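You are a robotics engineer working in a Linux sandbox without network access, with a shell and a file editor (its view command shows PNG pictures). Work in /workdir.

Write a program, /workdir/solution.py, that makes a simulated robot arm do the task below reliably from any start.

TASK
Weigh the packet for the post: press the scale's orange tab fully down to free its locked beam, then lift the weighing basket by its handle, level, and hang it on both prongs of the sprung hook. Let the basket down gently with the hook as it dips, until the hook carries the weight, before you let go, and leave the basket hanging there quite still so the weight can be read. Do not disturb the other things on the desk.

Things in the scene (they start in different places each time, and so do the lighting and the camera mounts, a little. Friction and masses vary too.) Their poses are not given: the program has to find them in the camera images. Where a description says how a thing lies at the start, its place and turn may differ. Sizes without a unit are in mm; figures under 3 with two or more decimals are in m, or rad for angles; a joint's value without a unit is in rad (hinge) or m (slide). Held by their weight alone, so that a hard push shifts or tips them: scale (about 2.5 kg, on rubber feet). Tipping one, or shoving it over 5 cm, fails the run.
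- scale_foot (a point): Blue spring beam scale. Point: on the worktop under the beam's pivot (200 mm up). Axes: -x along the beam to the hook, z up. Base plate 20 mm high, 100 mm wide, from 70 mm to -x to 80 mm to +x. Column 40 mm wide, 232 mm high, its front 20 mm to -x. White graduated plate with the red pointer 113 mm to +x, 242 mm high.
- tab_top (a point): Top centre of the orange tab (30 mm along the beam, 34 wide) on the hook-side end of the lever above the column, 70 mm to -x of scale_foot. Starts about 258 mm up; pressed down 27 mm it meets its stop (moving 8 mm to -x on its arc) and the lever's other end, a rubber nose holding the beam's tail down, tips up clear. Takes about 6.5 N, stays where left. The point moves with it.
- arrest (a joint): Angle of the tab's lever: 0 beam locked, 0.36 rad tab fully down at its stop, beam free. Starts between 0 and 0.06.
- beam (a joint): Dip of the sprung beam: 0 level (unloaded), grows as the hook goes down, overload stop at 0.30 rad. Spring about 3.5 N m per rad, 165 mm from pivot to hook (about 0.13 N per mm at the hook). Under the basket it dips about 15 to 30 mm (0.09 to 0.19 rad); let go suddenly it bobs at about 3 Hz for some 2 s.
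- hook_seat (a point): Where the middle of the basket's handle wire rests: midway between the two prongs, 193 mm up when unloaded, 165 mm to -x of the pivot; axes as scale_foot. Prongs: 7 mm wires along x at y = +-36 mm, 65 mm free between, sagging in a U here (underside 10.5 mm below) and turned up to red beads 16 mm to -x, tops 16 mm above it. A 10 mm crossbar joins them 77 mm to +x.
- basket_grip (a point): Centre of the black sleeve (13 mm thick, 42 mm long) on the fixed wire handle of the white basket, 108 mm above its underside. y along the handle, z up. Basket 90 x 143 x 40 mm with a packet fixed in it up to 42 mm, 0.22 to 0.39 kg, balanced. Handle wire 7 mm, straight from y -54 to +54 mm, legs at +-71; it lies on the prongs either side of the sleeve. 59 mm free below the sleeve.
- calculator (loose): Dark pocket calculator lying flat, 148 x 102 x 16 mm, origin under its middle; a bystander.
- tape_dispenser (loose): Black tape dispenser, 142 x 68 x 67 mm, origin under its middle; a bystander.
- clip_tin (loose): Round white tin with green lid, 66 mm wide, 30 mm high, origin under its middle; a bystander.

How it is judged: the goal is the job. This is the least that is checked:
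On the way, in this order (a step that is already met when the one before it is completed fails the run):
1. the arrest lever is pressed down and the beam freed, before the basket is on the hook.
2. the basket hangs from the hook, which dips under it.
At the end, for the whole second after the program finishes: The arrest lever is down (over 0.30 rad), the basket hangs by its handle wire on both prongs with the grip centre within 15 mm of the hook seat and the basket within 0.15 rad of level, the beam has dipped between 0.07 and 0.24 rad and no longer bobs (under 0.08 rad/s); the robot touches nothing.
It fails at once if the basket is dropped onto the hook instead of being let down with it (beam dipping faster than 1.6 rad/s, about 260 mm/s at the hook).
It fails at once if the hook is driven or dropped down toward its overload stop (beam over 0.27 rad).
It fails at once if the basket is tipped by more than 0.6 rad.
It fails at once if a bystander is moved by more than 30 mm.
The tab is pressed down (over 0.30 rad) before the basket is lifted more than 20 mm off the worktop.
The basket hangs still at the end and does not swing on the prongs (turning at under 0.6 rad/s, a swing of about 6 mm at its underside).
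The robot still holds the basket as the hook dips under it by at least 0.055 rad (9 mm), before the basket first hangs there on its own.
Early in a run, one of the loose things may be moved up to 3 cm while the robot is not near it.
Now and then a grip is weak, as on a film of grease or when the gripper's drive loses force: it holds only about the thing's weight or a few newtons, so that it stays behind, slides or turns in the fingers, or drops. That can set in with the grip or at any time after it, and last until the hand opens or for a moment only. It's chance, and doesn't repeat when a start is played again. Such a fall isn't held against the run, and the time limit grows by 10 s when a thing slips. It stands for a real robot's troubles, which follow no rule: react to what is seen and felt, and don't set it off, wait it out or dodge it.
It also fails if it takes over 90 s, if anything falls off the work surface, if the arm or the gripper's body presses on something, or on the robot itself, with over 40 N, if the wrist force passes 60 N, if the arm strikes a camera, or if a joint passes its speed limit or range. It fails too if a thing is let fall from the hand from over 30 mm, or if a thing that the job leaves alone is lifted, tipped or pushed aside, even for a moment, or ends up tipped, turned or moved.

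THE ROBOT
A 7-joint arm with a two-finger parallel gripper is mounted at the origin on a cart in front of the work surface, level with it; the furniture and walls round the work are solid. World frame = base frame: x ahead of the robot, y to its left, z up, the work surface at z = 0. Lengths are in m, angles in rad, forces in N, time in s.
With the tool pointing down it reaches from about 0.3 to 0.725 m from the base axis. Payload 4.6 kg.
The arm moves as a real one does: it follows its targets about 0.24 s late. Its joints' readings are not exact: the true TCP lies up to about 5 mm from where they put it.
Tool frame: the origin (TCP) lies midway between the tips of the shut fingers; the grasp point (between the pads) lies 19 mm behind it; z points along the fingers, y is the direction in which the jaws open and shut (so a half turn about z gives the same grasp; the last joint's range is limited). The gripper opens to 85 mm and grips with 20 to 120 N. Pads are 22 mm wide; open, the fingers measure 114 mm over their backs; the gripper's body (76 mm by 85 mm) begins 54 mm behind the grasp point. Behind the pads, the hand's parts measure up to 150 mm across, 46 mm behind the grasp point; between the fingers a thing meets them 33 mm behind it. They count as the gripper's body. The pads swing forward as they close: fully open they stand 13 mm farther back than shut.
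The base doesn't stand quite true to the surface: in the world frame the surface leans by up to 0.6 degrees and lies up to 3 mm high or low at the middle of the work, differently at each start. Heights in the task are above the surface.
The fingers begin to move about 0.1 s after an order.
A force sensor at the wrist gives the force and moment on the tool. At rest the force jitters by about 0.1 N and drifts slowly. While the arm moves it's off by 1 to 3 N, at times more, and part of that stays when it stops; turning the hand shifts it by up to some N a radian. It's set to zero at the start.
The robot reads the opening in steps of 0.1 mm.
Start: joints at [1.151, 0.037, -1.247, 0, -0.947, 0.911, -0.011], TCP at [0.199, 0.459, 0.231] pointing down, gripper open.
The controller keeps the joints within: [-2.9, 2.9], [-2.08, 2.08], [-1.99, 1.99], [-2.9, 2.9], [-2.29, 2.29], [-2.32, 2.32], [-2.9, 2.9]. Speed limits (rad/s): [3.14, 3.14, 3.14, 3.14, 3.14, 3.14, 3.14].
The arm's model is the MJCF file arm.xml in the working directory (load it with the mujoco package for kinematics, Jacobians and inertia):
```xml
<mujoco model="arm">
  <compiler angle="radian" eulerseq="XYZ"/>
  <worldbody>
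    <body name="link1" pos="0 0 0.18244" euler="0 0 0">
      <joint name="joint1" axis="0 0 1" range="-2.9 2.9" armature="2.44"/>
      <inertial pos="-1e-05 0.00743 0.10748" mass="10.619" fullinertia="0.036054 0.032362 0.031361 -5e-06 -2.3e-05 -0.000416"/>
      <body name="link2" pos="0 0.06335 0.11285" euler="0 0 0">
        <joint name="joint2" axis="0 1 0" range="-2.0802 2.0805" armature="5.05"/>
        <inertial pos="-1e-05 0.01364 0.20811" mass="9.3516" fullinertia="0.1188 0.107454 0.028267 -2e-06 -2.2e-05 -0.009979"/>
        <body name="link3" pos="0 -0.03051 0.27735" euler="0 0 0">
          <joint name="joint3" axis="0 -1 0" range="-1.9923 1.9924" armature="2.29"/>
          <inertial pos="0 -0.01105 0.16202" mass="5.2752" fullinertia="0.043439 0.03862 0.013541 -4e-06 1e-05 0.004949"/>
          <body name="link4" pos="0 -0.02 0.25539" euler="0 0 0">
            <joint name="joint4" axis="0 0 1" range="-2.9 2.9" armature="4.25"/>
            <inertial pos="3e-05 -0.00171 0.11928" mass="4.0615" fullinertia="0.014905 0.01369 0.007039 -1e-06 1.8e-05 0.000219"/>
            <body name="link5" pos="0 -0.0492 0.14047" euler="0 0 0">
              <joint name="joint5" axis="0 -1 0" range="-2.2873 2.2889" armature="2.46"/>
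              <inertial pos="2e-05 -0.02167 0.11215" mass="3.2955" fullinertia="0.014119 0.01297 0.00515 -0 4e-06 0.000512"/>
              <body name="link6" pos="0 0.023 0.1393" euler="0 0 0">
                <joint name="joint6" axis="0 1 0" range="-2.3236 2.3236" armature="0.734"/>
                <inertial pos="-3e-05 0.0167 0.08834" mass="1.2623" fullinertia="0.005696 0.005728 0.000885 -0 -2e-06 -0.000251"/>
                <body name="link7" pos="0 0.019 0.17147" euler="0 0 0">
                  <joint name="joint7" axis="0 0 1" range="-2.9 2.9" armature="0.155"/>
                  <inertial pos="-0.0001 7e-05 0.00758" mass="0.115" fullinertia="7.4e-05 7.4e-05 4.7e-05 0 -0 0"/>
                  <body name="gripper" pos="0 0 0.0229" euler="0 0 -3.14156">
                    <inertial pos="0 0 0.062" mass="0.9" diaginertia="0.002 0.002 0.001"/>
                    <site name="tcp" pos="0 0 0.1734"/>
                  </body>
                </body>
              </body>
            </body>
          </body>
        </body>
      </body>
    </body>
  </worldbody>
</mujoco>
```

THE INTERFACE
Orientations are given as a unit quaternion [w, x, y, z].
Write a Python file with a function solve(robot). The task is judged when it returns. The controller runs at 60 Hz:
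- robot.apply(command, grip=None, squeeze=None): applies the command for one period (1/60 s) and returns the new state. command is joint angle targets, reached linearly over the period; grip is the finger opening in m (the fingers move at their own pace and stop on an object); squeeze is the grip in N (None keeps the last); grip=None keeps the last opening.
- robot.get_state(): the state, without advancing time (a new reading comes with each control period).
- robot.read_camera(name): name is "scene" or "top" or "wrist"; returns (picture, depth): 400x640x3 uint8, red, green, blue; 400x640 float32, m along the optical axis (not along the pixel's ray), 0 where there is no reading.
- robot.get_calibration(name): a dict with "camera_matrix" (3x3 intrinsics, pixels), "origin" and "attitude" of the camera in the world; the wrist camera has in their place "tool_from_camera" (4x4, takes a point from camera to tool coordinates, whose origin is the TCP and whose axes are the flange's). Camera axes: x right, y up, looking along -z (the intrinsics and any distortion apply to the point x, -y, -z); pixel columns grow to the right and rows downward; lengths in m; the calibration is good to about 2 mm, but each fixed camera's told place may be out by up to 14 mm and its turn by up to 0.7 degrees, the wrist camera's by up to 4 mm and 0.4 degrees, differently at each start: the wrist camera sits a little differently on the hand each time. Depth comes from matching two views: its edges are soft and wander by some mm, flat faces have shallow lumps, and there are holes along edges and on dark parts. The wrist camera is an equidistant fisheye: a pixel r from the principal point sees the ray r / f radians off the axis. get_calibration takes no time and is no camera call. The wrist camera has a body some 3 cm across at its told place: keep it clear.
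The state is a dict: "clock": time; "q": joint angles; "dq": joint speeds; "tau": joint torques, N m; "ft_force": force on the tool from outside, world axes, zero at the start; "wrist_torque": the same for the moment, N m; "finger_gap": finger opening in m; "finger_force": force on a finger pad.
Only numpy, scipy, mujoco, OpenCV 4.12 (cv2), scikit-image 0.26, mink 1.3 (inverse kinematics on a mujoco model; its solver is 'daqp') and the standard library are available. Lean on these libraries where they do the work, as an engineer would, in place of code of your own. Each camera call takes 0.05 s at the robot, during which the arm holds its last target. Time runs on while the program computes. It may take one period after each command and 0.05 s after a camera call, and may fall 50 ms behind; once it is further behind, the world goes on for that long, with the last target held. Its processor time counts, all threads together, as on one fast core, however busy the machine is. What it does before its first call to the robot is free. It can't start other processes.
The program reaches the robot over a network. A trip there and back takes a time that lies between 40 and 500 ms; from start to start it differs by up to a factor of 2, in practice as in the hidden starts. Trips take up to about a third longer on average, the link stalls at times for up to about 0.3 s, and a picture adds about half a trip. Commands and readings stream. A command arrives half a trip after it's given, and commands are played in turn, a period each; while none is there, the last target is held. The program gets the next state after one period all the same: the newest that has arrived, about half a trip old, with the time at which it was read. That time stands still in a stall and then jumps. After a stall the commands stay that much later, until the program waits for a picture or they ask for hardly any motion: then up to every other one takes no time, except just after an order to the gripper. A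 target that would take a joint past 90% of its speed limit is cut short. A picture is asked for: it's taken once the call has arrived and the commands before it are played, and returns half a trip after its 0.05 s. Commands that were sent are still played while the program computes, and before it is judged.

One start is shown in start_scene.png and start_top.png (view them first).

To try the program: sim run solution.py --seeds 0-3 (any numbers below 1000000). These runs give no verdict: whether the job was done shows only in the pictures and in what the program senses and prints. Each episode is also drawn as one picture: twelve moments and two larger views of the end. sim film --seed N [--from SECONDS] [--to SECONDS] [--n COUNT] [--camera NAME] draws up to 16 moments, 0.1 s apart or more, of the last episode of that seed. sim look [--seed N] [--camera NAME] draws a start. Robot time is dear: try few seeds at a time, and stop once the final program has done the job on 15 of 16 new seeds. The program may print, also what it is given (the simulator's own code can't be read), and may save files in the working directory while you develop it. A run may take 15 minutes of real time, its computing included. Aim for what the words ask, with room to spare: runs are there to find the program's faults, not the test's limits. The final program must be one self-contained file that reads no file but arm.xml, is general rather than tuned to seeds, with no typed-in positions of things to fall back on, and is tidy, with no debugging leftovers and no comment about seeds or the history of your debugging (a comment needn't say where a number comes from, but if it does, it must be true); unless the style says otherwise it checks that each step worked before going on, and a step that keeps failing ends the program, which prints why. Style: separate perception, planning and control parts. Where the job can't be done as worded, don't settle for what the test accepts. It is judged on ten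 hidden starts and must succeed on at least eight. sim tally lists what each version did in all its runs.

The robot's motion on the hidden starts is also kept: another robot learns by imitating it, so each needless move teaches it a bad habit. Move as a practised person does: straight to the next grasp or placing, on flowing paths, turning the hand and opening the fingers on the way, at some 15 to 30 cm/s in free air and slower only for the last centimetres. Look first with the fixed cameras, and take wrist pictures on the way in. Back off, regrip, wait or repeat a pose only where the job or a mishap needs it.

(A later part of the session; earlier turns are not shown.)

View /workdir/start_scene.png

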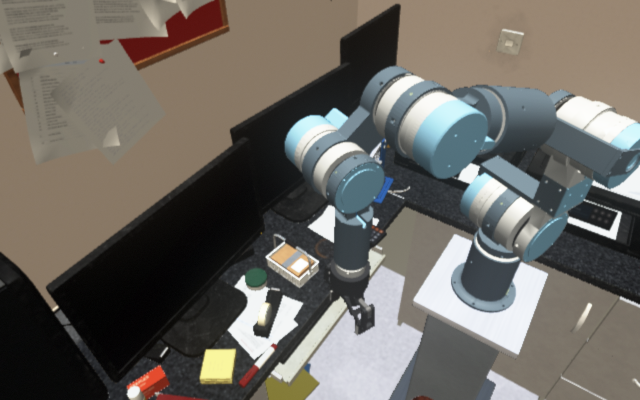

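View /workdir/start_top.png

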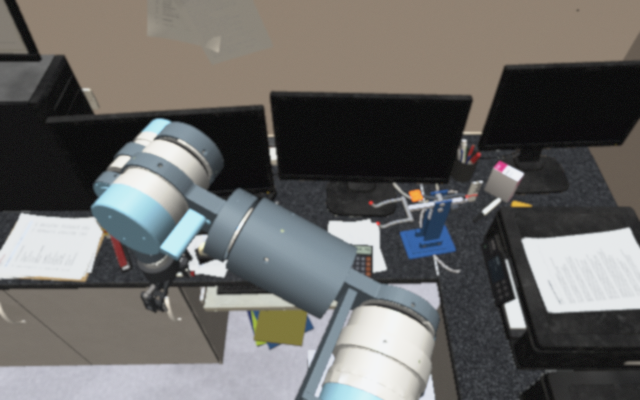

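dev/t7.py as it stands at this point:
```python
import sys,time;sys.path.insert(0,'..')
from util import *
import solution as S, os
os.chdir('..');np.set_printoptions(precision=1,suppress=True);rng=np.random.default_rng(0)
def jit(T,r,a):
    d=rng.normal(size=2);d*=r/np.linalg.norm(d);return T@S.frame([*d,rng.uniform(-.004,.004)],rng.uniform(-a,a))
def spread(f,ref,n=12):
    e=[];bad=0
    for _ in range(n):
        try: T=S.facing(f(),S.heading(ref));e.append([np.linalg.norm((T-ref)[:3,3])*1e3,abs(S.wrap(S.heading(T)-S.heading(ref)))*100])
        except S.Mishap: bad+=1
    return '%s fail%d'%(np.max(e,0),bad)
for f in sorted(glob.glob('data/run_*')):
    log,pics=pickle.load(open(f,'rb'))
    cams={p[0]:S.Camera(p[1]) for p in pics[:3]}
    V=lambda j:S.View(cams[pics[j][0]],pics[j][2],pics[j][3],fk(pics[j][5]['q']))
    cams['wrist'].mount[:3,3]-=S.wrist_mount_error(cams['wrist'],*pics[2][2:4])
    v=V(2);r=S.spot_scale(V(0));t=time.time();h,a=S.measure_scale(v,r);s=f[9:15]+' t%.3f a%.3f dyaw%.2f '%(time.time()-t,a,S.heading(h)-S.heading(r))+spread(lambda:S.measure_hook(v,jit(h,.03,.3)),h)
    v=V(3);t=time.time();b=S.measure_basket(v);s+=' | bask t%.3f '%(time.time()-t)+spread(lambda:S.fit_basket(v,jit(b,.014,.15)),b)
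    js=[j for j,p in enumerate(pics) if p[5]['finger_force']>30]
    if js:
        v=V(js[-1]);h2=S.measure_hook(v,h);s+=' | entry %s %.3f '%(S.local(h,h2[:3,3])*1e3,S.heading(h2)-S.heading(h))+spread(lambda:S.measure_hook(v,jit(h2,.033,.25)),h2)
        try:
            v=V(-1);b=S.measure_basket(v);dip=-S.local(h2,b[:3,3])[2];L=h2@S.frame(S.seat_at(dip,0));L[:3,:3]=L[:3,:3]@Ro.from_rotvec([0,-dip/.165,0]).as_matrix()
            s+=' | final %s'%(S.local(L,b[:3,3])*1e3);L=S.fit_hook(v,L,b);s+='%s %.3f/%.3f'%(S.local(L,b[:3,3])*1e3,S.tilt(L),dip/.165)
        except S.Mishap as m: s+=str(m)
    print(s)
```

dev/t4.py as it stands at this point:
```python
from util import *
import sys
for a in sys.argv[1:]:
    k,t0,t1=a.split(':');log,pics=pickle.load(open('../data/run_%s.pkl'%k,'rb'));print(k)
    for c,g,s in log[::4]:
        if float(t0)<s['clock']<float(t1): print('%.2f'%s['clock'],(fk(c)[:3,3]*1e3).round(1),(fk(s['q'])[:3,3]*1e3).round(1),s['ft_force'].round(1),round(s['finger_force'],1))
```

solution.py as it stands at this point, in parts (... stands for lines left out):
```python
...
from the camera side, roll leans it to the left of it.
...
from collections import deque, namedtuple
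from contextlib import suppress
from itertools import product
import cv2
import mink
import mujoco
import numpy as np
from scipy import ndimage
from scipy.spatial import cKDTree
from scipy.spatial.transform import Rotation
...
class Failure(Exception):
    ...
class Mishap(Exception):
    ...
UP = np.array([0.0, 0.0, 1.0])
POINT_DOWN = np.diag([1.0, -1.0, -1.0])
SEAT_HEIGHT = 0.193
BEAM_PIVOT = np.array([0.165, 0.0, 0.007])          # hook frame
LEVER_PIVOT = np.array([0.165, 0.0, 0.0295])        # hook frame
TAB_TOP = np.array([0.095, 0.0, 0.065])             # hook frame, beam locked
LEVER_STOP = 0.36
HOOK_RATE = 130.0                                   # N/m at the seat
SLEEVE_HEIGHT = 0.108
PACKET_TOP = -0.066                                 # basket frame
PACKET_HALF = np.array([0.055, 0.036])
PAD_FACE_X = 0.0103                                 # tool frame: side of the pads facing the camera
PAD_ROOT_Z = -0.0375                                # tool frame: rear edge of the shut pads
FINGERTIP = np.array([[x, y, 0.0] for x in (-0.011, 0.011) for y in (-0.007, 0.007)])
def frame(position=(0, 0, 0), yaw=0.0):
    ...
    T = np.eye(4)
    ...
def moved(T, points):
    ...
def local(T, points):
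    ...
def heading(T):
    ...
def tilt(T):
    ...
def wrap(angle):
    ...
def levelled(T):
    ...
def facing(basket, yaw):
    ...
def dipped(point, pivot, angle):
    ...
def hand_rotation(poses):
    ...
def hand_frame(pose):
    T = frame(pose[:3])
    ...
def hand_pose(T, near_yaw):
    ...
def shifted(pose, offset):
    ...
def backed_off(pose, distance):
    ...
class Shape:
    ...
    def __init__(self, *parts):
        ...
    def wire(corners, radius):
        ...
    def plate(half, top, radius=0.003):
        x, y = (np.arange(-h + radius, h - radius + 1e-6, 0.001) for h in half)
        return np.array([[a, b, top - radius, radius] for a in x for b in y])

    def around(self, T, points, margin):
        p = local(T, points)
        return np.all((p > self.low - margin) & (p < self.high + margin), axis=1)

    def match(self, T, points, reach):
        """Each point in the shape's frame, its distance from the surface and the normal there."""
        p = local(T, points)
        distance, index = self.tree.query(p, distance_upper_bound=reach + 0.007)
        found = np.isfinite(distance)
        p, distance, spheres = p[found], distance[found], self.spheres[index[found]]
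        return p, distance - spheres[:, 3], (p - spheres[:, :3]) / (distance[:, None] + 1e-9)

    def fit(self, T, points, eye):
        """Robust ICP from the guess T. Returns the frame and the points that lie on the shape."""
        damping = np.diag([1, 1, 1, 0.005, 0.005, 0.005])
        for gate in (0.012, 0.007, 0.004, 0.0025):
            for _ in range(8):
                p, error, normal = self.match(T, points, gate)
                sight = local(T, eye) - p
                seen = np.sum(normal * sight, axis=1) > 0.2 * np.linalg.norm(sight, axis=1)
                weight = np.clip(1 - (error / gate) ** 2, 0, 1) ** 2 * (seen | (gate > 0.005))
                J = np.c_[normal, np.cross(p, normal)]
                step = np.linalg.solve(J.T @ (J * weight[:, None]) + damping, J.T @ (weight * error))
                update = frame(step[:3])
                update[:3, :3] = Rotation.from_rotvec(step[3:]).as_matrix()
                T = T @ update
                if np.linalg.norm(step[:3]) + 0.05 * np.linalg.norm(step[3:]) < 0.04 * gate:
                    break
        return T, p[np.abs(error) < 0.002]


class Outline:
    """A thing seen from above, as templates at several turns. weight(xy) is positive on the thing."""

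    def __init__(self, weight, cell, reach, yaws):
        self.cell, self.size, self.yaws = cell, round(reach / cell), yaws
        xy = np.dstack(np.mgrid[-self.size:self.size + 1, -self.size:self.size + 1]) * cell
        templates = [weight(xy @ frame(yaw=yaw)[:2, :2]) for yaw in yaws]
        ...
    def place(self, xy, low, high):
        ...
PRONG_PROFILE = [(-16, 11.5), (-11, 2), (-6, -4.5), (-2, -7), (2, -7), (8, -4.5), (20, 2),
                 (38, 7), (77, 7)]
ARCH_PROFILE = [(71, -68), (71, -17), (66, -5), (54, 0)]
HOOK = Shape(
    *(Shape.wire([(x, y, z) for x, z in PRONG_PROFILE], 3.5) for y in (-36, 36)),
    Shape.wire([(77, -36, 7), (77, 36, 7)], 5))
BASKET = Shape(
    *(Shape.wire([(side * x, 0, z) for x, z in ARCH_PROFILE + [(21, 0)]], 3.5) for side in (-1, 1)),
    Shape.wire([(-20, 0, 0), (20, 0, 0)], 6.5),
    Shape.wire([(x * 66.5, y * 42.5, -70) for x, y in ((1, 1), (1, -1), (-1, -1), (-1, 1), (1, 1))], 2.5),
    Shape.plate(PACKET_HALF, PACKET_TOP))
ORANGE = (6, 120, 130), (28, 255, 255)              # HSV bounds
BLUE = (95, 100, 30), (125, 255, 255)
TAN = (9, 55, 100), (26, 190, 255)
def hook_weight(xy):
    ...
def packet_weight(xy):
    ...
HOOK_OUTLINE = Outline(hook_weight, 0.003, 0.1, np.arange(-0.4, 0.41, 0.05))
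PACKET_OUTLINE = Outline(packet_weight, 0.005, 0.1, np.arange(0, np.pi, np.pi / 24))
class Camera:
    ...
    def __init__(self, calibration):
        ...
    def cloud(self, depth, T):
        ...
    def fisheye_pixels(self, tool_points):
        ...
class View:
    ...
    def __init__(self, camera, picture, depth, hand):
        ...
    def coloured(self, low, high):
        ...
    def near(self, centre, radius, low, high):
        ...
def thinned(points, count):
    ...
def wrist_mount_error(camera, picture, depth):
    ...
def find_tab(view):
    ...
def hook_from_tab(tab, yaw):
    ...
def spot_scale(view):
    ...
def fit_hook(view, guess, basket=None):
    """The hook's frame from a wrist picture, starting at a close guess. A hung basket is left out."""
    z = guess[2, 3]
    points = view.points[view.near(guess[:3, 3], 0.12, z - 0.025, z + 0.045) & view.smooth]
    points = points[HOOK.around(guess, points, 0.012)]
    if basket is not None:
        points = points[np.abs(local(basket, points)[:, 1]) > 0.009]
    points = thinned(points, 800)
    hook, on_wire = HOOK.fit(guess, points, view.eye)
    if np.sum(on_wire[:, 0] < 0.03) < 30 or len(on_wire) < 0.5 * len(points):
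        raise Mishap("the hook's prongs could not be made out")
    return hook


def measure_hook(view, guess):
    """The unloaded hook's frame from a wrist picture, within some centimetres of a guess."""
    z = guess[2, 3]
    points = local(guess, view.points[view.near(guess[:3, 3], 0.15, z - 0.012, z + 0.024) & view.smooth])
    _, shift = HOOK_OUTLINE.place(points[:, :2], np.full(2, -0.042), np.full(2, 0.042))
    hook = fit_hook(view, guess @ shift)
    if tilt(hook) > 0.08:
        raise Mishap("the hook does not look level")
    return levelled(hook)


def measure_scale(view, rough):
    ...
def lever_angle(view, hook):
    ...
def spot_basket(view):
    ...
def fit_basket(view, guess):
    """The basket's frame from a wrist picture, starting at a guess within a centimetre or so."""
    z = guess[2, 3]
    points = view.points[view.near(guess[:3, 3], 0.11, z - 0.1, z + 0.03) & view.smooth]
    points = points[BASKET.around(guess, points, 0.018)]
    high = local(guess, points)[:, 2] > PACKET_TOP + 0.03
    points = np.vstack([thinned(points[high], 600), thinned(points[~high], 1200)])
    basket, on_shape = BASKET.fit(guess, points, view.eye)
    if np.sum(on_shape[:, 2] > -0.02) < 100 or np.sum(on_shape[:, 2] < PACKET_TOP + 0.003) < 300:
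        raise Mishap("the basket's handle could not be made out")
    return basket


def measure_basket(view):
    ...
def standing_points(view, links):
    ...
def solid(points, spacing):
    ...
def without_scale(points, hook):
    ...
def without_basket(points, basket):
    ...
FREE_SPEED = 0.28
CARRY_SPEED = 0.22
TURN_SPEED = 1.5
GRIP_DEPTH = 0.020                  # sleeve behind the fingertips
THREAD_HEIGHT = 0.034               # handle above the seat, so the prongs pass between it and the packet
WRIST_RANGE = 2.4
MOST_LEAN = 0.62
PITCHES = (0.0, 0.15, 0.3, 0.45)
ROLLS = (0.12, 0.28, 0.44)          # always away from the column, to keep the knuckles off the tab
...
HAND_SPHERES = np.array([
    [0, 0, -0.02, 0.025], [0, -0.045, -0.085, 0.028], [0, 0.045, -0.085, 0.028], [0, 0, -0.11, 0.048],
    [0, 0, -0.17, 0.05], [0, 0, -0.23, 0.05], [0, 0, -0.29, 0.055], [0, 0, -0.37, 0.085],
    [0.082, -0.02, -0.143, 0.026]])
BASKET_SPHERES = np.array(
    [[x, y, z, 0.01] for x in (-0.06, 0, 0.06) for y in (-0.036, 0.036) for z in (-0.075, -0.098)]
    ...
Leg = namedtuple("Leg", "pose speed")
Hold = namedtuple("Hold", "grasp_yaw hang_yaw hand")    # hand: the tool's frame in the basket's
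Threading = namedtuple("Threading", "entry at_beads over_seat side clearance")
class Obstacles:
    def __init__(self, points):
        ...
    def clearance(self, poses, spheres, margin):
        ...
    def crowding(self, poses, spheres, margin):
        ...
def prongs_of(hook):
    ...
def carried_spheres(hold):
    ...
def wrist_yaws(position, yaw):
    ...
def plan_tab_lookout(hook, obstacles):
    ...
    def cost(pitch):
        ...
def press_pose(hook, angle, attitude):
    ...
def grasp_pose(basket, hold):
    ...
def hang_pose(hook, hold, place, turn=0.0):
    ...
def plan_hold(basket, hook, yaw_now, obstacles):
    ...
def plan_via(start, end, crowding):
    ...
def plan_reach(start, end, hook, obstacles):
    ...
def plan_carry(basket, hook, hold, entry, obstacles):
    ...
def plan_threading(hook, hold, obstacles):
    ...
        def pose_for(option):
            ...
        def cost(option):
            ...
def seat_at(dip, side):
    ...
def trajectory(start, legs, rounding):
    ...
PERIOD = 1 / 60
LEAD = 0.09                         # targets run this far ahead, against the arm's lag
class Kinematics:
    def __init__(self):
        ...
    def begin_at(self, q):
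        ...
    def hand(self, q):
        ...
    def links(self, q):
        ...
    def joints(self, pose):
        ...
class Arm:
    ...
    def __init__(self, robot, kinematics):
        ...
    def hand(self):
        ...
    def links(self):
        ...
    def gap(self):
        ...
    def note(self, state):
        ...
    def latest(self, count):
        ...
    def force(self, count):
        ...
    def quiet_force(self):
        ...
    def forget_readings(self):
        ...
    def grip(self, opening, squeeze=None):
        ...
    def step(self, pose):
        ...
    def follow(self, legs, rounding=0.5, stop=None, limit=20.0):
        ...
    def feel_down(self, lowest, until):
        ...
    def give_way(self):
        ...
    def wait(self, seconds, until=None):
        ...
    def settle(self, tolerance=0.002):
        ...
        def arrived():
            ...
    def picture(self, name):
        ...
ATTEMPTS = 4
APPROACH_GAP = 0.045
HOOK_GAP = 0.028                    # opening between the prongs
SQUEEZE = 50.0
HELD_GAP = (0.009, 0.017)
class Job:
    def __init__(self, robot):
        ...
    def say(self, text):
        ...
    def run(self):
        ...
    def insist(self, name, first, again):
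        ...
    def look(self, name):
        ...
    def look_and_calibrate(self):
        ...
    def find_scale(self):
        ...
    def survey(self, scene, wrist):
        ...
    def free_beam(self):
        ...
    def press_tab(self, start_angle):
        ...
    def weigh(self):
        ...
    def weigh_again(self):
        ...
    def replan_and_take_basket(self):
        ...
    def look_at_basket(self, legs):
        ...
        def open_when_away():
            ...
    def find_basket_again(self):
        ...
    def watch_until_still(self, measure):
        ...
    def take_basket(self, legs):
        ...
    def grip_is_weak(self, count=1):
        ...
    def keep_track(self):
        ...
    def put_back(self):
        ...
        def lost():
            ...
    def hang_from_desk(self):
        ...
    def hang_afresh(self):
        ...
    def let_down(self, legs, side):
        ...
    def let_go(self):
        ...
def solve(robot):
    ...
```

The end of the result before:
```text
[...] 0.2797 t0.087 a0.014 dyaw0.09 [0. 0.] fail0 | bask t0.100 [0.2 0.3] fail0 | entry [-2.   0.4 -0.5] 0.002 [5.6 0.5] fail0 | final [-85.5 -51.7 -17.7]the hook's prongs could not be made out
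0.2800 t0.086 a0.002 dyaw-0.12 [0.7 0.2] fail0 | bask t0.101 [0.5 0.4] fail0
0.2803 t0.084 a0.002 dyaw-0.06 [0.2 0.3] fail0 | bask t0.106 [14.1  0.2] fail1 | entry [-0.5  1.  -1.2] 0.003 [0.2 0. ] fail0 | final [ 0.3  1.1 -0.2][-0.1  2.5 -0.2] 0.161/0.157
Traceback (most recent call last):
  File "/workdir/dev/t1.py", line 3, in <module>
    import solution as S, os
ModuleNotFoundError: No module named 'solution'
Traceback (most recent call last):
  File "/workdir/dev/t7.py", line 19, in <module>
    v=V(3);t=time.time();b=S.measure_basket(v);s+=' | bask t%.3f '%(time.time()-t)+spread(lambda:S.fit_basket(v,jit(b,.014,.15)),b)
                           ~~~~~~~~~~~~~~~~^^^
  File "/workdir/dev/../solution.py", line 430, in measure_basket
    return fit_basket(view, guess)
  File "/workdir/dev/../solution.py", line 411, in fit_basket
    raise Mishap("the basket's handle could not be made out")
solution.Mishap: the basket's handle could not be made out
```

```bash
cd /workdir; sed -i 's/for gate in (0.012, 0.007, 0.004, 0.0025):/for gate in (0.018, 0.01, 0.005, 0.0025):/; s/thinned(points\[high\], 600), thinned(points\[~high\], 1200)/thinned(points[high], 400), thinned(points[~high], 800)/; s/np.sum(on_shape\[:, 2\] > -0.02) < 100 or np.sum(on_shape\[:, 2\] < PACKET_TOP + 0.003) < 300/np.sum(on_shape[:, 2] > -0.02) < 80 or np.sum(on_shape[:, 2] < PACKET_TOP + 0.003) < 200/' solution.py; cd dev; sed -i 's/v=V(3);/v=V(max([3]+[j-1 for j,p in enumerate(pics) if p[5]["finger_force"]>30]));/' t7.py; python t7.py;  python t1.py 2>&1 | grep -v '^ mount' | head -48
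```

```text
0.2750 t0.087 a-0.002 dyaw-0.10 [1.2 0.5] fail0 | bask t0.095 [0.5 0.3] fail0 | entry [-9.9 20.1 -0.8] -0.001 [0.2 0.2] fail0 | final [-0.2  1.4 -0.1][-0.9  2.   0.7] 0.161/0.142
0.2797 t0.088 a0.014 dyaw0.09 [0.1 0. ] fail0 | bask t0.089 [0.4 0.3] fail0 | entry [-2.   0.3 -0.5] 0.002 [0.3 0.4] fail0 | final [-87.2 -50.1 -18. ]the hook's prongs could not be made out
0.2800 t0.086 a0.002 dyaw-0.12 [0.7 0.2] fail0 | bask t0.092 [0.3 0.4] fail0
0.2803 t0.086 a0.002 dyaw-0.06 [0.2 0.3] fail0 | bask t0.099 [0.4 0.4] fail0 | entry [-0.5  1.1 -1.3] 0.002 [0.2 0. ] fail0 | final [ 0.4  0.9 -0.3][0.1 2.3 0. ] 0.162/0.156
0.2837 t0.084 a0.034 dyaw-0.08 [0.1 0.1] fail0 | bask t0.105 [0.3 0.7] fail0 | entry [-0.6  2.5 -0.7] -0.001 [6.9 0.9] fail0 | final [ 0.3  1.2 -0.2][0.2 2.1 0.1] 0.150/0.149
0.2867 t0.083 a0.006 dyaw-0.08 [0.1 0.3] fail0 | bask t0.029 [0.2 0.5] fail0 | entry [ 0.   1.4 -0.8] 0.006 [0.2 0.2] fail0 | final [-0.   0.6 -0.1][0.1 1.  0. ] 0.147/0.141
0.2950 t0.090 a0.042 dyaw-0.08 [0.4 0.2] fail0 | bask t0.032 [0.3 0.4] fail0 | entry [-0.2  2.  -1.4] -0.004 [0.2 0.1] fail0 | final [ 0.1 -1.1 -0.1][ 0.  -0.1 -0.4] 0.118/0.125
0.2962 t0.083 a0.026 dyaw-0.14 [0.1 0.1] fail0 | bask t0.034 [0.3 0.4] fail0 | entry [-22.9  -6.6  -1.1] 0.001 [0.1 0.1] fail2 | final [-0.1  0.6 -0.1][0.2 1.5 0. ] 0.123/0.123
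0.2973 t0.086 a0.018 dyaw-0.12 [0. 0.] fail0 | bask t0.038 [0.4 1.6] fail0 | entry [-0.3  2.7 -0.1] -0.005 [0.2 0.3] fail0 | final [ 0.2  0.3 -0.1][ 0.5  1.6 -0.2] 0.094/0.105
0.2977 t0.083 a0.030 dyaw-0.11 [0.1 0.1] fail0 | bask t0.032 [0.5 0.3] fail0 | entry [-0.6  0.9 -0.2] 0.007 [0.1 0.1] fail0 | final [ 0.4  1.2 -0.2][-0.3  1.6 -0.1] 0.123/0.126
0.2993 t0.091 a-0.002 dyaw-0.08 [0.7 0.6] fail0 | bask t0.026 [0.2 0.7] fail0 | entry [-1.2  1.   0. ] -0.005 [7.1 1.5] fail0 | final [ 0.3  2.2 -0.2][ 0.3  2.8 -0.3] 0.123/0.130
0.3065 t0.084 a0.018 dyaw-0.08 [0.2 0. ] fail0 | bask t0.033 [0.4 0.6] fail0 | entry [-1.1 -0.1  0.1] -0.006 [0.9 0.9] fail0 | final [ 0.6  0.3 -0.2][ 0.3  0.9 -0.1] 0.125/0.121
0.3071 t0.086 a0.002 dyaw-0.09 [0.1 0.1] fail0 | bask t0.031 [0.5 0.9] fail0 | entry [-1.9  1.4 -0. ] -0.002 [0.2 0.3] fail0 | final [ 0.3  1.4 -0.2][-0.6  2.   0.2] 0.163/0.155
0.3107 t0.123 a0.014 dyaw-0.11 [0. 0.] fail0 | bask t0.030 [0.6 0.7] fail0 | entry [-1.   0.2 -0.9] 0.006 [0.2 0.3] fail0 | final [ 0.3  0.8 -0.2][ 0.3  1.4 -0. ] 0.149/0.152
data/eye_0.421.pkl
 rough [ 0.4205 -0.0552  0.193 ] -1.547
  hook [ 0.4257 -0.0492  0.1873] -1.641 0.042 t 0.009 0.105
  hook [ 0.4274 -0.0503  0.1865] -1.632 0.034 t 0.009 0.096
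  hook [ 0.426  -0.0506  0.1859] -1.649 0.026 t 0.008 0.109
  hook [ 0.4257 -0.0464  0.192 ] -1.662 0.114 t 0.008 0.091
  hook [ 0.4261 -0.0489  0.187 ] -1.639 0.358 t 0.008 0.091
data/eye_0.459.pkl
 rough [ 0.4744 -0.0081  0.193 ] -1.759
  hook [ 0.4808 -0.0033  0.1898] -1.832 0.018 t 0.012 0.132
  hook [ 0.4822 -0.0038  0.1894] -1.825 0.01 t 0.012 0.135
  hook [ 0.48   -0.003   0.1894] -1.828 0.01 t 0.012 0.131
  hook [ 0.4822 -0.0032  0.1889] -1.813 0.006 t 0.012 0.129
  hook [ 0.481  -0.0035  0.1898] -1.829 0.358 t 0.012 0.145
data/eye_0.546.pkl
 rough [ 0.5627 -0.0688  0.193 ] -1.909
  hook [ 0.5828 -0.0765  0.1935] -1.978 0.022 t 0.008 0.083
  hook [ 0.5817 -0.0766  0.193 ] -1.978 0.014 t 0.009 0.087
  hook [ 0.5823 -0.0773  0.1931] -1.982 0.018 t 0.008 0.091
  hook [ 0.5812 -0.075   0.1937] -1.974 0.026 t 0.008 0.082
  hook [ 0.5813 -0.0758  0.193 ] -1.983 0.338 t 0.008 0.080
data/scout_0.444.pkl
 rough [ 0.4413 -0.0419  0.193 ] -1.39
  hook [ 0.4516 -0.0136  0.1885] -1.479 -0.014 t 0.012 0.142
  hook [ 0.45   -0.0134  0.1892] -1.488 -0.002 t 0.011 0.119
 scene [0.4313 0.2664 0.0969] 1.571
Traceback (most recent call last):
  File "/workdir/dev/t1.py", line 21, in <module>
    t=time.time();o=[S.find_obstacles(V(2),kin.links(pics[2][5]['q']),rough),S.find_obstacles(V(4),kin.links(pics[4][5]['q']),h,b),S.find_obstacles(V(3),np.zeros((1,3)),h,b)];print(time.time()-t,[len(x) for x in o])
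                     ^^^^^^^^^^^^^^^^
AttributeError: module 'solution' has no attribute 'find_obstacles'
```

```bash
cd /workdir; python - <<'E'
s=open('solution.py').read()
def rep(a,b):
    global s
    assert s.count(a)==1,a
    s=s.replace(a,b)
rep('''    def fit(self, T, points, eye):
        """Robust ICP from the guess T. Returns the frame and the points that lie on the shape."""
        damping = np.diag([1, 1, 1, 0.005, 0.005, 0.005])
        for gate in (0.018, 0.01, 0.005, 0.0025):
''','''    def fit(self, T, points, eye, gates):
        """Robust ICP from the guess T. Returns the frame and the points that lie on the shape."""
        damping = np.diag([1, 1, 1, 0.005, 0.005, 0.005])
        for gate in gates:
''')
rep("BASKET.fit(guess, points, view.eye)","BASKET.fit(guess, points, view.eye, (0.018, 0.01, 0.005, 0.0025))")
rep("HOOK.fit(guess, points, view.eye)","HOOK.fit(guess, points, view.eye, (0.005, 0.0025))")
rep('''    hook = fit_hook(view, guess @ shift)
''','''    _, error, normal = HOOK.match(shift, points, 0.012)
    above = normal[:, 2] ** 2 > 0.7
    if not above.any():
        raise Mishap("the hook is not in sight")
    shift[2, 3] = np.median(points_z)
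    hook = fit_hook(view, guess @ shift)
''') if 0 else None
rep('''    hook = fit_hook(view, guess @ shift)
''','''    sample = thinned(points, 600)
    shift = max((shift @ frame(rise * UP) for rise in np.arange(-0.01, 0.011, 0.002)),
                key=lambda T: np.sum(np.abs(HOOK.match(T, sample, 0.001)[1]) < 0.001))
    hook = fit_hook(view, guess @ shift)
''')
open('solution.py','w').write(s)
E
cd dev; sed -i 's/n=12/n=20/; s/except S.Mishap: bad+=1/except S.Mishap as m: bad+=1;print("   ",m)/' t7.py;python t7.py;  python t1.py 2>&1 | grep hook | head -16
```

```text
0.2750 t0.109 a-0.002 dyaw-0.10 [0.6 0.2] fail0 | bask t0.101 [0.4 0.4] fail0 | entry [-9.8 20.1 -0.7] -0.001 [0.3 0.6] fail0 | final [-0.2  1.3 -0.1][-0.9  2.   0.7] 0.161/0.142
0.2797 t0.091 a0.014 dyaw0.09 [0.1 0. ] fail0 | bask t0.087 [0.4 0.3] fail0 | entry [-2.   0.4 -0.4] 0.002 [0.3 0.3] fail0 | final [-87.2 -50.2 -18. ]the hook's prongs could not be made out
0.2800 t0.083 a0.002 dyaw-0.12 [0.2 0.1] fail0 | bask t0.096 [0.4 0.4] fail0
    the hook does not look level
    the hook does not look level
    the hook does not look level
    the hook does not look level
    the hook does not look level
0.2803 t0.085 a0.002 dyaw-0.06 [0.1 0.2] fail0 | bask t0.099 [0.2 0.4] fail0 | entry [-0.4  0.8 -1. ] 0.004 [0.2 0. ] fail5 | final [ 0.3  1.1 -0.2][0.1 2.2 0. ] 0.162/0.157
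0.2837 t0.085 a0.034 dyaw-0.08 [2.7 0.3] fail0 | bask t0.106 [0.3 0.7] fail0 | entry [-0.6  2.5 -0.7] -0.001 [2.3 2.6] fail0 | final [ 0.3  1.2 -0.2][0.2 2.  0.1] 0.150/0.149
0.2867 t0.084 a0.006 dyaw-0.08 [0.1 0.2] fail0 | bask t0.029 [0.2 0.3] fail0 | entry [-0.   1.4 -0.9] 0.007 [4.5 5.9] fail0 | final [ 0.   0.6 -0.2][ 0.2  1.  -0.1] 0.145/0.141
0.2950 t0.087 a0.042 dyaw-0.08 [0.3 0.1] fail0 | bask t0.032 [0.3 0.3] fail0 | entry [-0.2  2.  -1.4] -0.004 [5.4 7.5] fail0 | final [ 0.1 -1.1 -0.1][ 0.  -0.2 -0.3] 0.119/0.125
0.2962 t0.093 a0.026 dyaw-0.14 [0.2 0.2] fail0 | bask t0.032 [0.3 0.6] fail0 | entry [-22.9  -6.6  -1.1] 0.001 [0.1 0.1] fail0 | final [-0.1  0.6 -0.1][0.2 1.5 0. ] 0.123/0.123
0.2973 t0.089 a0.018 dyaw-0.12 [0.2 0. ] fail0 | bask t0.039 [0.4 1.2] fail0 | entry [-2.2  2.   2.7] -0.064 [5.3 6.3] fail0 | final [ 1.6  1.1 -0.3][ 0.5  1.6 -0.2] 0.094/0.122
0.2977 t0.083 a0.030 dyaw-0.11 [0.1 0. ] fail0 | bask t0.032 [0.5 0.4] fail0 | entry [-0.6  0.9 -0.2] 0.006 [9.6 6.3] fail0 | final [ 0.4  1.2 -0.2][-0.3  1.6 -0.1] 0.124/0.126
    the hook does not look level
    the hook does not look level
    the hook does not look level
0.2993 t0.086 a-0.006 dyaw-0.08 [0.4 0.7] fail0 | bask t0.026 [0.4 0.9] fail0 | entry [-1.2  1.   0.1] -0.005 [0.5 0.6] fail3 | final [ 0.4  2.2 -0.2][ 0.3  2.7 -0.2] 0.123/0.130
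0.3065 t0.087 a0.018 dyaw-0.08 [0.3 0.1] fail0 | bask t0.031 [0.2 0.6] fail0 | entry [-1.1 -0.   0. ] -0.005 [0.2 0.2] fail0 | final [ 0.6  0.2 -0.2][ 0.3  0.9 -0.1] 0.125/0.120
0.3071 t0.085 a0.002 dyaw-0.09 [0.1 0.1] fail0 | bask t0.030 [0.5 0.7] fail0 | entry [-1.9  1.3  0. ] -0.002 [6.5 1.5] fail0 | final [ 0.4  1.4 -0.2][-0.6  2.   0.2] 0.163/0.155
    the hook does not look level
0.3107 t0.086 a0.014 dyaw-0.11 [0. 0.] fail0 | bask t0.027 [0.5 0.8] fail0 | entry [-1.   0.2 -0.9] 0.006 [0.2 0.2] fail1 | final [ 0.3  0.8 -0.2][0.3 1.3 0.2] 0.151/0.152
  hook [ 0.4255 -0.0492  0.1875] -1.641 0.046 t 0.008 0.092
  hook [ 0.4259 -0.0502  0.1864] -1.638 0.034 t 0.013 0.098
  hook [ 0.4289 -0.0512  0.1868] -1.645 0.038 t 0.011 0.105
  hook [ 0.4281 -0.0486  0.1865] -1.632 0.034 t 0.011 0.091
  hook [ 0.4261 -0.0489  0.187 ] -1.639 0.358 t 0.007 0.082
  hook [ 0.4808 -0.0033  0.1898] -1.833 0.018 t 0.007 0.083
  hook [ 0.4822 -0.0037  0.1893] -1.824 0.01 t 0.007 0.082
  hook [ 0.4808 -0.0033  0.1891] -1.825 0.006 t 0.007 0.084
  hook [ 0.4822 -0.0032  0.1889] -1.813 0.006 t 0.008 0.081
  hook [ 0.4811 -0.0036  0.1897] -1.829 0.358 t 0.008 0.092
  hook [ 0.5829 -0.0765  0.1935] -1.978 0.022 t 0.011 0.119
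  hook [ 0.5815 -0.0765  0.1929] -1.979 0.014 t 0.008 0.084
  hook [ 0.582  -0.0771  0.193 ] -1.984 0.018 t 0.008 0.086
  hook [ 0.5813 -0.075   0.1937] -1.974 0.026 t 0.008 0.085
  hook [ 0.5814 -0.0759  0.193 ] -1.984 0.334 t 0.008 0.083
  hook [ 0.4512 -0.0136  0.1884] -1.478 -0.014 t 0.007 0.084
```

```bash
cd /workdir; python - <<'E'
s=open('solution.py').read()
def rep(a,b):
    global s
    assert s.count(a)==1,a
    s=s.replace(a,b)
rep('''    sample = thinned(points, 600)
    shift = max((shift @ frame(rise * UP) for rise in np.arange(-0.01, 0.011, 0.002)),
                key=lambda T: np.sum(np.abs(HOOK.match(T, sample, 0.001)[1]) < 0.001))
''','')
rep('''    def fit(self, T, points, eye, gates):
        """Robust ICP from the guess T. Returns the frame and the points that lie on the shape."""
        damping = np.diag([1, 1, 1, 0.005, 0.005, 0.005])
        for gate in gates:
''','''    def fit(self, T, points, eye, keep_tilt=False):
        """Robust ICP from the guess T. Returns the frame and the points that lie on the shape.

        With keep_tilt, only the last and finest stage may tilt the frame.
        """
        for gate in (0.018, 0.01, 0.005, 0.0035, 0.0025):
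            tilt_damping = 1e3 if keep_tilt and gate > 0.003 else 0.005
            damping = np.diag([1, 1, 1, tilt_damping, tilt_damping, 0.005])
''')
rep("view.eye, (0.018, 0.01, 0.005, 0.0025))","view.eye)")
rep("view.eye, (0.005, 0.0025))","view.eye, keep_tilt=True)")
rep("HOOK.around(guess, points, 0.012)","HOOK.around(guess, points, 0.015)")
open('solution.py','w').write(s)
E
cd dev; python t7.py;  python t1.py 2>&1 | grep hook | head -16; cat > t8.py <<'E'
exec(open('t7.py').read().split("for f in")[0])
r=[]
for k in ('0.2973','0.2977','0.2803'):
    log,pics=pickle.load(open('data/run_%s.pkl'%k,'rb'))
    cams={p[0]:S.Camera(p[1]) for p in pics[:3]}
    V=lambda j:S.View(cams[pics[j][0]],pics[j][2],pics[j][3],fk(pics[j][5]['q']))
    cams['wrist'].mount[:3,3]-=S.wrist_mount_error(cams['wrist'],*pics[2][2:4])
    h,a=S.measure_scale(V(2),S.spot_scale(V(0)));j=[j for j,p in enumerate(pics) if p[5]['finger_force']>30][-1];v=V(j);z=h[2,3]
    m=v.near(h[:3,3],.15,z-.012,z+.024)&v.smooth;r.append(scat(S.local(h,v.points[m]),pics[j][2][m],(0,1),(-.06,.15,-.08,.08),3000))
save('s',np.hstack(r))
E
python t8.py
```

View /workdir/pics/s.png

```text
0.2750 t0.094 a-0.010 dyaw-0.09 [1.6 0.8] fail0 | bask t0.092 [0.4 0.4] fail0 | entry [-9.8 18.9 -0.2] -0.008 [0.2 0.2] fail0 | final [-0.1  1.3 -0.1][-0.8  1.9  0.7] 0.161/0.142
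0.2797 t0.098 a0.014 dyaw0.09 [0. 0.] fail0 | bask t0.089 [0.2 0.3] fail0 | entry [-2.   0.3 -0.4] 0.003 [0.1 0.1] fail0 | final [-87.4 -50.3 -18. ]the hook's prongs could not be made out
0.2800 t0.091 a0.002 dyaw-0.12 [0.3 0.2] fail0 | bask t0.098 [0.4 0.6] fail0
0.2803 t0.091 a0.002 dyaw-0.06 [2.4 0.7] fail0 | bask t0.107 [0.5 0.3] fail0 | entry [-0.4  0.9 -1.3] 0.007 [4.9 2.3] fail0 | final [ 0.4  0.9 -0.3][ 0.   2.3 -0.3] 0.159/0.156
0.2837 t0.127 a0.030 dyaw-0.08 [2.1 0.2] fail0 | bask t0.150 [0.3 0.7] fail0 | entry [-0.5  2.4 -0.7] -0.000 [0.1 0.1] fail0 | final [ 0.3  1.2 -0.2][0.1 2.1 0.1] 0.149/0.148
0.2867 t0.086 a0.006 dyaw-0.08 [0.1 0.3] fail0 | bask t0.032 [0.2 0.3] fail0 | entry [ 0.1  1.4 -1. ] 0.011 [0.1 0.3] fail0 | final [-0.   0.6 -0.1][ 0.1  1.2 -0.2] 0.144/0.140
0.2950 t0.092 a0.038 dyaw-0.08 [0.3 0.1] fail0 | bask t0.036 [0.4 0.3] fail0 | entry [-0.1  1.7 -1. ] -0.004 [0.1 0.2] fail0 | final [-0.  -1.1 -0.1][ 0.  -0.2 -0.3] 0.119/0.125
0.2962 t0.087 a0.026 dyaw-0.14 [0.2 0.1] fail0 | bask t0.034 [0.3 0.6] fail0 | entry [-22.8  -6.6  -1. ] -0.000 [0.1 0.2] fail0 | final [-0.1  0.6 -0.1][ 0.2  1.7 -0. ] 0.123/0.123
0.2973 t0.086 a0.018 dyaw-0.12 [0. 0.] fail0 | bask t0.042 [0.4 1.2] fail0 | entry [-0.3  2.5  0. ] -0.004 [0.2 0.1] fail0 | final [ 0.2  0.4 -0.1][ 0.5  1.6 -0.1] 0.094/0.105
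0.2977 t0.090 a0.030 dyaw-0.11 [0. 0.] fail0 | bask t0.036 [0.5 0.4] fail0 | entry [-0.5  0.8 -0.3] 0.008 [0.2 0.1] fail0 | final [ 0.3  1.3 -0.2][-0.4  1.7 -0. ] 0.124/0.126
0.2993 t0.088 a-0.002 dyaw-0.08 [0.2 0.5] fail0 | bask t0.028 [0.4 0.9] fail0 | entry [-1.1  1.  -0.1] -0.002 [0.4 0.3] fail0 | final [ 0.3  2.1 -0.2][ 0.4  2.7 -0.1] 0.123/0.129
0.3065 t0.084 a0.018 dyaw-0.08 [0.1 0. ] fail0 | bask t0.031 [0.3 0.5] fail0 | entry [-1.   0.1 -0.1] -0.004 [0.1 0.2] fail0 | final [ 0.5  0.2 -0.2][0.5 0.7 0. ] 0.126/0.121
0.3071 t0.088 a0.002 dyaw-0.09 [1.5 0.8] fail0 | bask t0.032 [0.5 1. ] fail0 | entry [-1.9  1.5 -0.2] -0.003 [0.2 0.3] fail0 | final [ 0.4  1.3 -0.2][-0.7  2.3 -0. ] 0.160/0.155
0.3107 t0.090 a0.014 dyaw-0.11 [0. 0.] fail0 | bask t0.029 [0.4 0.7] fail0 | entry [-1.   0.3 -0.9] 0.006 [0.1 0.2] fail0 | final [ 0.4  0.7 -0.2][0.3 1.4 0. ] 0.149/0.152
  hook [ 0.4254 -0.0492  0.1875] -1.641 0.046 t 0.008 0.096
  hook [ 0.4267 -0.0502  0.1864] -1.636 0.03 t 0.009 0.094
  hook [ 0.4289 -0.0512  0.1868] -1.645 0.038 t 0.008 0.101
  hook [ 0.4256 -0.0448  0.1928] -1.681 0.13 t 0.008 0.089
  hook [ 0.4262 -0.0489  0.1869] -1.639 0.358 t 0.008 0.100
  hook [ 0.4808 -0.0032  0.1898] -1.833 0.018 t 0.008 0.083
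  hook [ 0.4822 -0.0038  0.1893] -1.825 0.01 t 0.008 0.086
  hook [ 0.4805 -0.0032  0.1892] -1.826 0.006 t 0.008 0.089
  hook [ 0.4822 -0.0032  0.1889] -1.813 0.006 t 0.008 0.084
  hook [ 0.4811 -0.0036  0.1897] -1.828 0.358 t 0.008 0.100
  hook [ 0.583  -0.0766  0.1936] -1.98 0.022 t 0.009 0.083
  hook [ 0.582  -0.0767  0.1931] -1.977 0.018 t 0.008 0.100
  hook [ 0.5827 -0.0773  0.1934] -1.979 0.022 t 0.008 0.098
  hook [ 0.5813 -0.075   0.1937] -1.974 0.026 t 0.008 0.082
  hook [ 0.5809 -0.0756  0.1932] -1.983 0.338 t 0.015 0.091
  hook [ 0.4486 -0.0139  0.1896] -1.478 0.002 t 0.008 0.105
```

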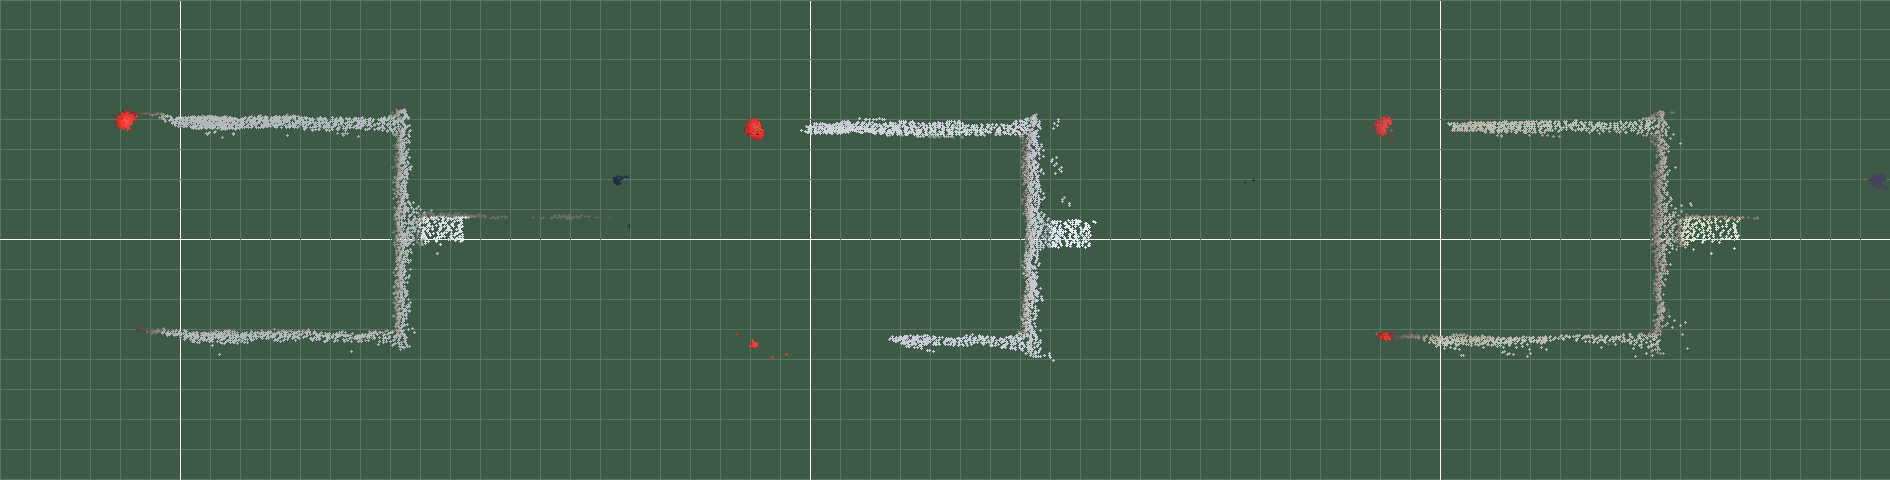

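```bash
cd /workdir; python - <<'E'
s=open('solution.py').read()
def between(a,b,new):
    global s
    i=s.index(a);j=s.index(b,i) if b else len(s);s=s[:i]+new+s[j:]
between("    def match(self","class Outline",'''    def fit(self, T, points, eye):
        """Robust ICP from the guess T. Returns the frame and the points that lie on the shape.

        The coarse stages fit the spheres' centres to points pushed a wire's radius
        along their rays, so that a point cannot settle on a wire's hidden side.
        """
        rays = (points - eye) / np.linalg.norm(points - eye, axis=1, keepdims=True)
        damping = np.diag([1, 1, 1, 0.005, 0.005, 0.005])
        for gate, coarse in ((0.02, True), (0.01, True), (0.006, True), (0.003, False), (0.0025, False)):
            for _ in range(8):
                p = local(T, points + 0.003 * coarse * rays)
                distance, index = self.tree.query(p, distance_upper_bound=gate + 0.007)
                found = np.isfinite(distance)
                p, distance, spheres = p[found], distance[found], self.spheres[index[found]]
                normal = (p - spheres[:, :3]) / (distance[:, None] + 1e-9)
                error = distance if coarse else distance - spheres[:, 3]
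                seen = np.sum(normal * (rays[found] @ T[:3, :3]), axis=1) < -0.2
                weight = np.clip(1 - (error / gate) ** 2, 0, 1) ** 2 * (seen | coarse)
                J = np.c_[normal, np.cross(p, normal)]
                step = np.linalg.solve(J.T @ (J * weight[:, None]) + damping, J.T @ (weight * error))
                update = frame(step[:3])
                update[:3, :3] = Rotation.from_rotvec(step[3:]).as_matrix()
                T = T @ update
                if np.linalg.norm(step[:3]) + 0.05 * np.linalg.norm(step[3:]) < 0.04 * gate:
                    break
        return T, p[seen & (np.abs(error) < 0.002)]


''')
s=s.replace("view.eye, keep_tilt=True)","view.eye)").replace("HOOK.around(guess, points, 0.015)","HOOK.around(guess, points, 0.012)")
open('solution.py','w').write(s)
E
cd dev; python t7.py;  python t1.py 2>&1 | grep hook | head -16
```

```text
0.2750 t0.155 a-0.002 dyaw-0.10 [0.5 0.1] fail0 | bask t0.104 [0.3 0.4] fail0 | entry [-9.8 20.1 -0.7] -0.001 [0.3 0.3] fail0 | final [-0.2  1.5 -0.1][-0.9  2.1  0.8] 0.161/0.142
0.2797 t0.117 a0.014 dyaw0.09 [0. 0.] fail0 | bask t0.115 [1.  0.4] fail0 | entry [-2.   0.3 -0.5] 0.000 [0.1 0.1] fail0 | final [-84.4 -53.9 -17.5]the hook's prongs could not be made out
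0.2800 t0.121 a0.002 dyaw-0.12 [0.2 0.2] fail0 | bask t0.115 [0.6 0.5] fail0
0.2803 t0.163 a0.002 dyaw-0.06 [0.1 0.2] fail0 | bask t0.195 [0.3 0.3] fail0 | entry [-0.4  0.8 -1. ] 0.004 [0.2 0. ] fail0 | final [ 0.3  1.  -0.2][ 0.1  2.2 -0. ] 0.162/0.157
0.2837 t0.141 a0.034 dyaw-0.08 [0. 0.] fail0 | bask t0.118 [0.3 0.7] fail0 | entry [-0.6  2.4 -0.6] -0.000 [0.2 0. ] fail0 | final [ 0.4  1.2 -0.2][0.1 1.9 0.2] 0.151/0.149
0.2867 t0.186 a0.006 dyaw-0.08 [0.2 0.2] fail0 | bask t0.084 [0.2 0.5] fail0 | entry [ 0.2  1.3 -0.8] 0.008 [0.2 0.4] fail0 | final [-0.1  0.6 -0.1][ 0.1  1.1 -0.1] 0.145/0.141
0.2950 t0.108 a0.042 dyaw-0.08 [0.3 0.1] fail0 | bask t0.072 [0.4 0.3] fail0 | entry [-0.2  1.8 -1.3] -0.004 [0.2 0.1] fail0 | final [ 0.1 -1.1 -0.1][ 0.  -0.2 -0.3] 0.119/0.125
0.2962 t0.106 a0.026 dyaw-0.14 [0.2 0.1] fail0 | bask t0.042 [0.3 0.6] fail0 | entry [-22.9  -6.6  -1.1] 0.001 [0.1 0.1] fail0 | final [-0.1  0.6 -0.1][ 0.2  1.5 -0. ] 0.123/0.123
0.2973 t0.121 a0.018 dyaw-0.12 [0. 0.] fail0 | bask t0.050 [0.4 1.5] fail0 | entry [-0.3  2.5 -0. ] -0.005 [0.1 0.2] fail0 | final [ 0.2  0.4 -0.1][ 0.5  1.7 -0.3] 0.093/0.105
0.2977 t0.100 a0.030 dyaw-0.11 [0. 0.] fail0 | bask t0.049 [0.5 0.3] fail0 | entry [-0.6  1.  -0.2] 0.006 [0.2 0.2] fail0 | final [ 0.4  1.3 -0.2][-0.4  1.7  0.1] 0.126/0.126
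0.2993 t0.098 a-0.002 dyaw-0.08 [0.4 0.6] fail0 | bask t0.052 [0.4 0.6] fail0 | entry [-1.2  1.   0.1] -0.005 [0.4 0.5] fail0 | final [ 0.3  2.1 -0.2][ 0.3  2.7 -0.1] 0.123/0.130
0.3065 t0.103 a0.018 dyaw-0.08 [0.4 0. ] fail0 | bask t0.039 [0.3 0.6] fail0 | entry [-1.1  0.1 -0. ] -0.005 [0.2 0.3] fail0 | final [ 0.6  0.2 -0.2][ 0.3  0.9 -0.1] 0.125/0.120
0.3071 t0.118 a0.002 dyaw-0.09 [0.1 0.1] fail0 | bask t0.037 [0.4 0.5] fail0 | entry [-1.9  1.3 -0. ] -0.002 [0.3 0.2] fail0 | final [ 0.3  1.5 -0.2][-0.6  2.   0.2] 0.164/0.155
0.3107 t0.106 a0.014 dyaw-0.11 [0. 0.] fail0 | bask t0.037 [0.4 0.7] fail0 | entry [-1.   0.1 -0.8] 0.006 [0.2 0.2] fail0 | final [ 0.4  0.8 -0.2][0.3 1.4 0.2] 0.151/0.152
  hook [ 0.4254 -0.0492  0.1875] -1.641 0.046 t 0.009 0.116
  hook [ 0.4263 -0.0502  0.1864] -1.637 0.03 t 0.009 0.104
  hook [ 0.4289 -0.0512  0.1868] -1.645 0.038 t 0.008 0.110
  hook [ 0.4286 -0.0484  0.1866] -1.637 0.034 t 0.008 0.098
  hook [ 0.4262 -0.0489  0.1869] -1.639 0.358 t 0.008 0.106
  hook [ 0.4808 -0.0032  0.1898] -1.833 0.018 t 0.008 0.102
  hook [ 0.4822 -0.0037  0.1893] -1.825 0.01 t 0.008 0.103
  hook [ 0.4822 -0.0036  0.1894] -1.821 0.01 t 0.008 0.123
  hook [ 0.4822 -0.0032  0.1889] -1.813 0.006 t 0.008 0.095
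  hook [ 0.4812 -0.0036  0.1897] -1.828 0.358 t 0.008 0.112
  hook [ 0.5828 -0.0765  0.1935] -1.979 0.022 t 0.008 0.102
  hook [ 0.5815 -0.0765  0.1929] -1.98 0.014 t 0.009 0.099
  hook [ 0.582  -0.0771  0.193 ] -1.985 0.014 t 0.008 0.103
  hook [ 0.5812 -0.075   0.1937] -1.974 0.026 t 0.008 0.102
  hook [ 0.5813 -0.0758  0.193 ] -1.984 0.338 t 0.008 0.110
  hook [ 0.4486 -0.0139  0.1896] -1.478 0.002 t 0.008 0.114
```

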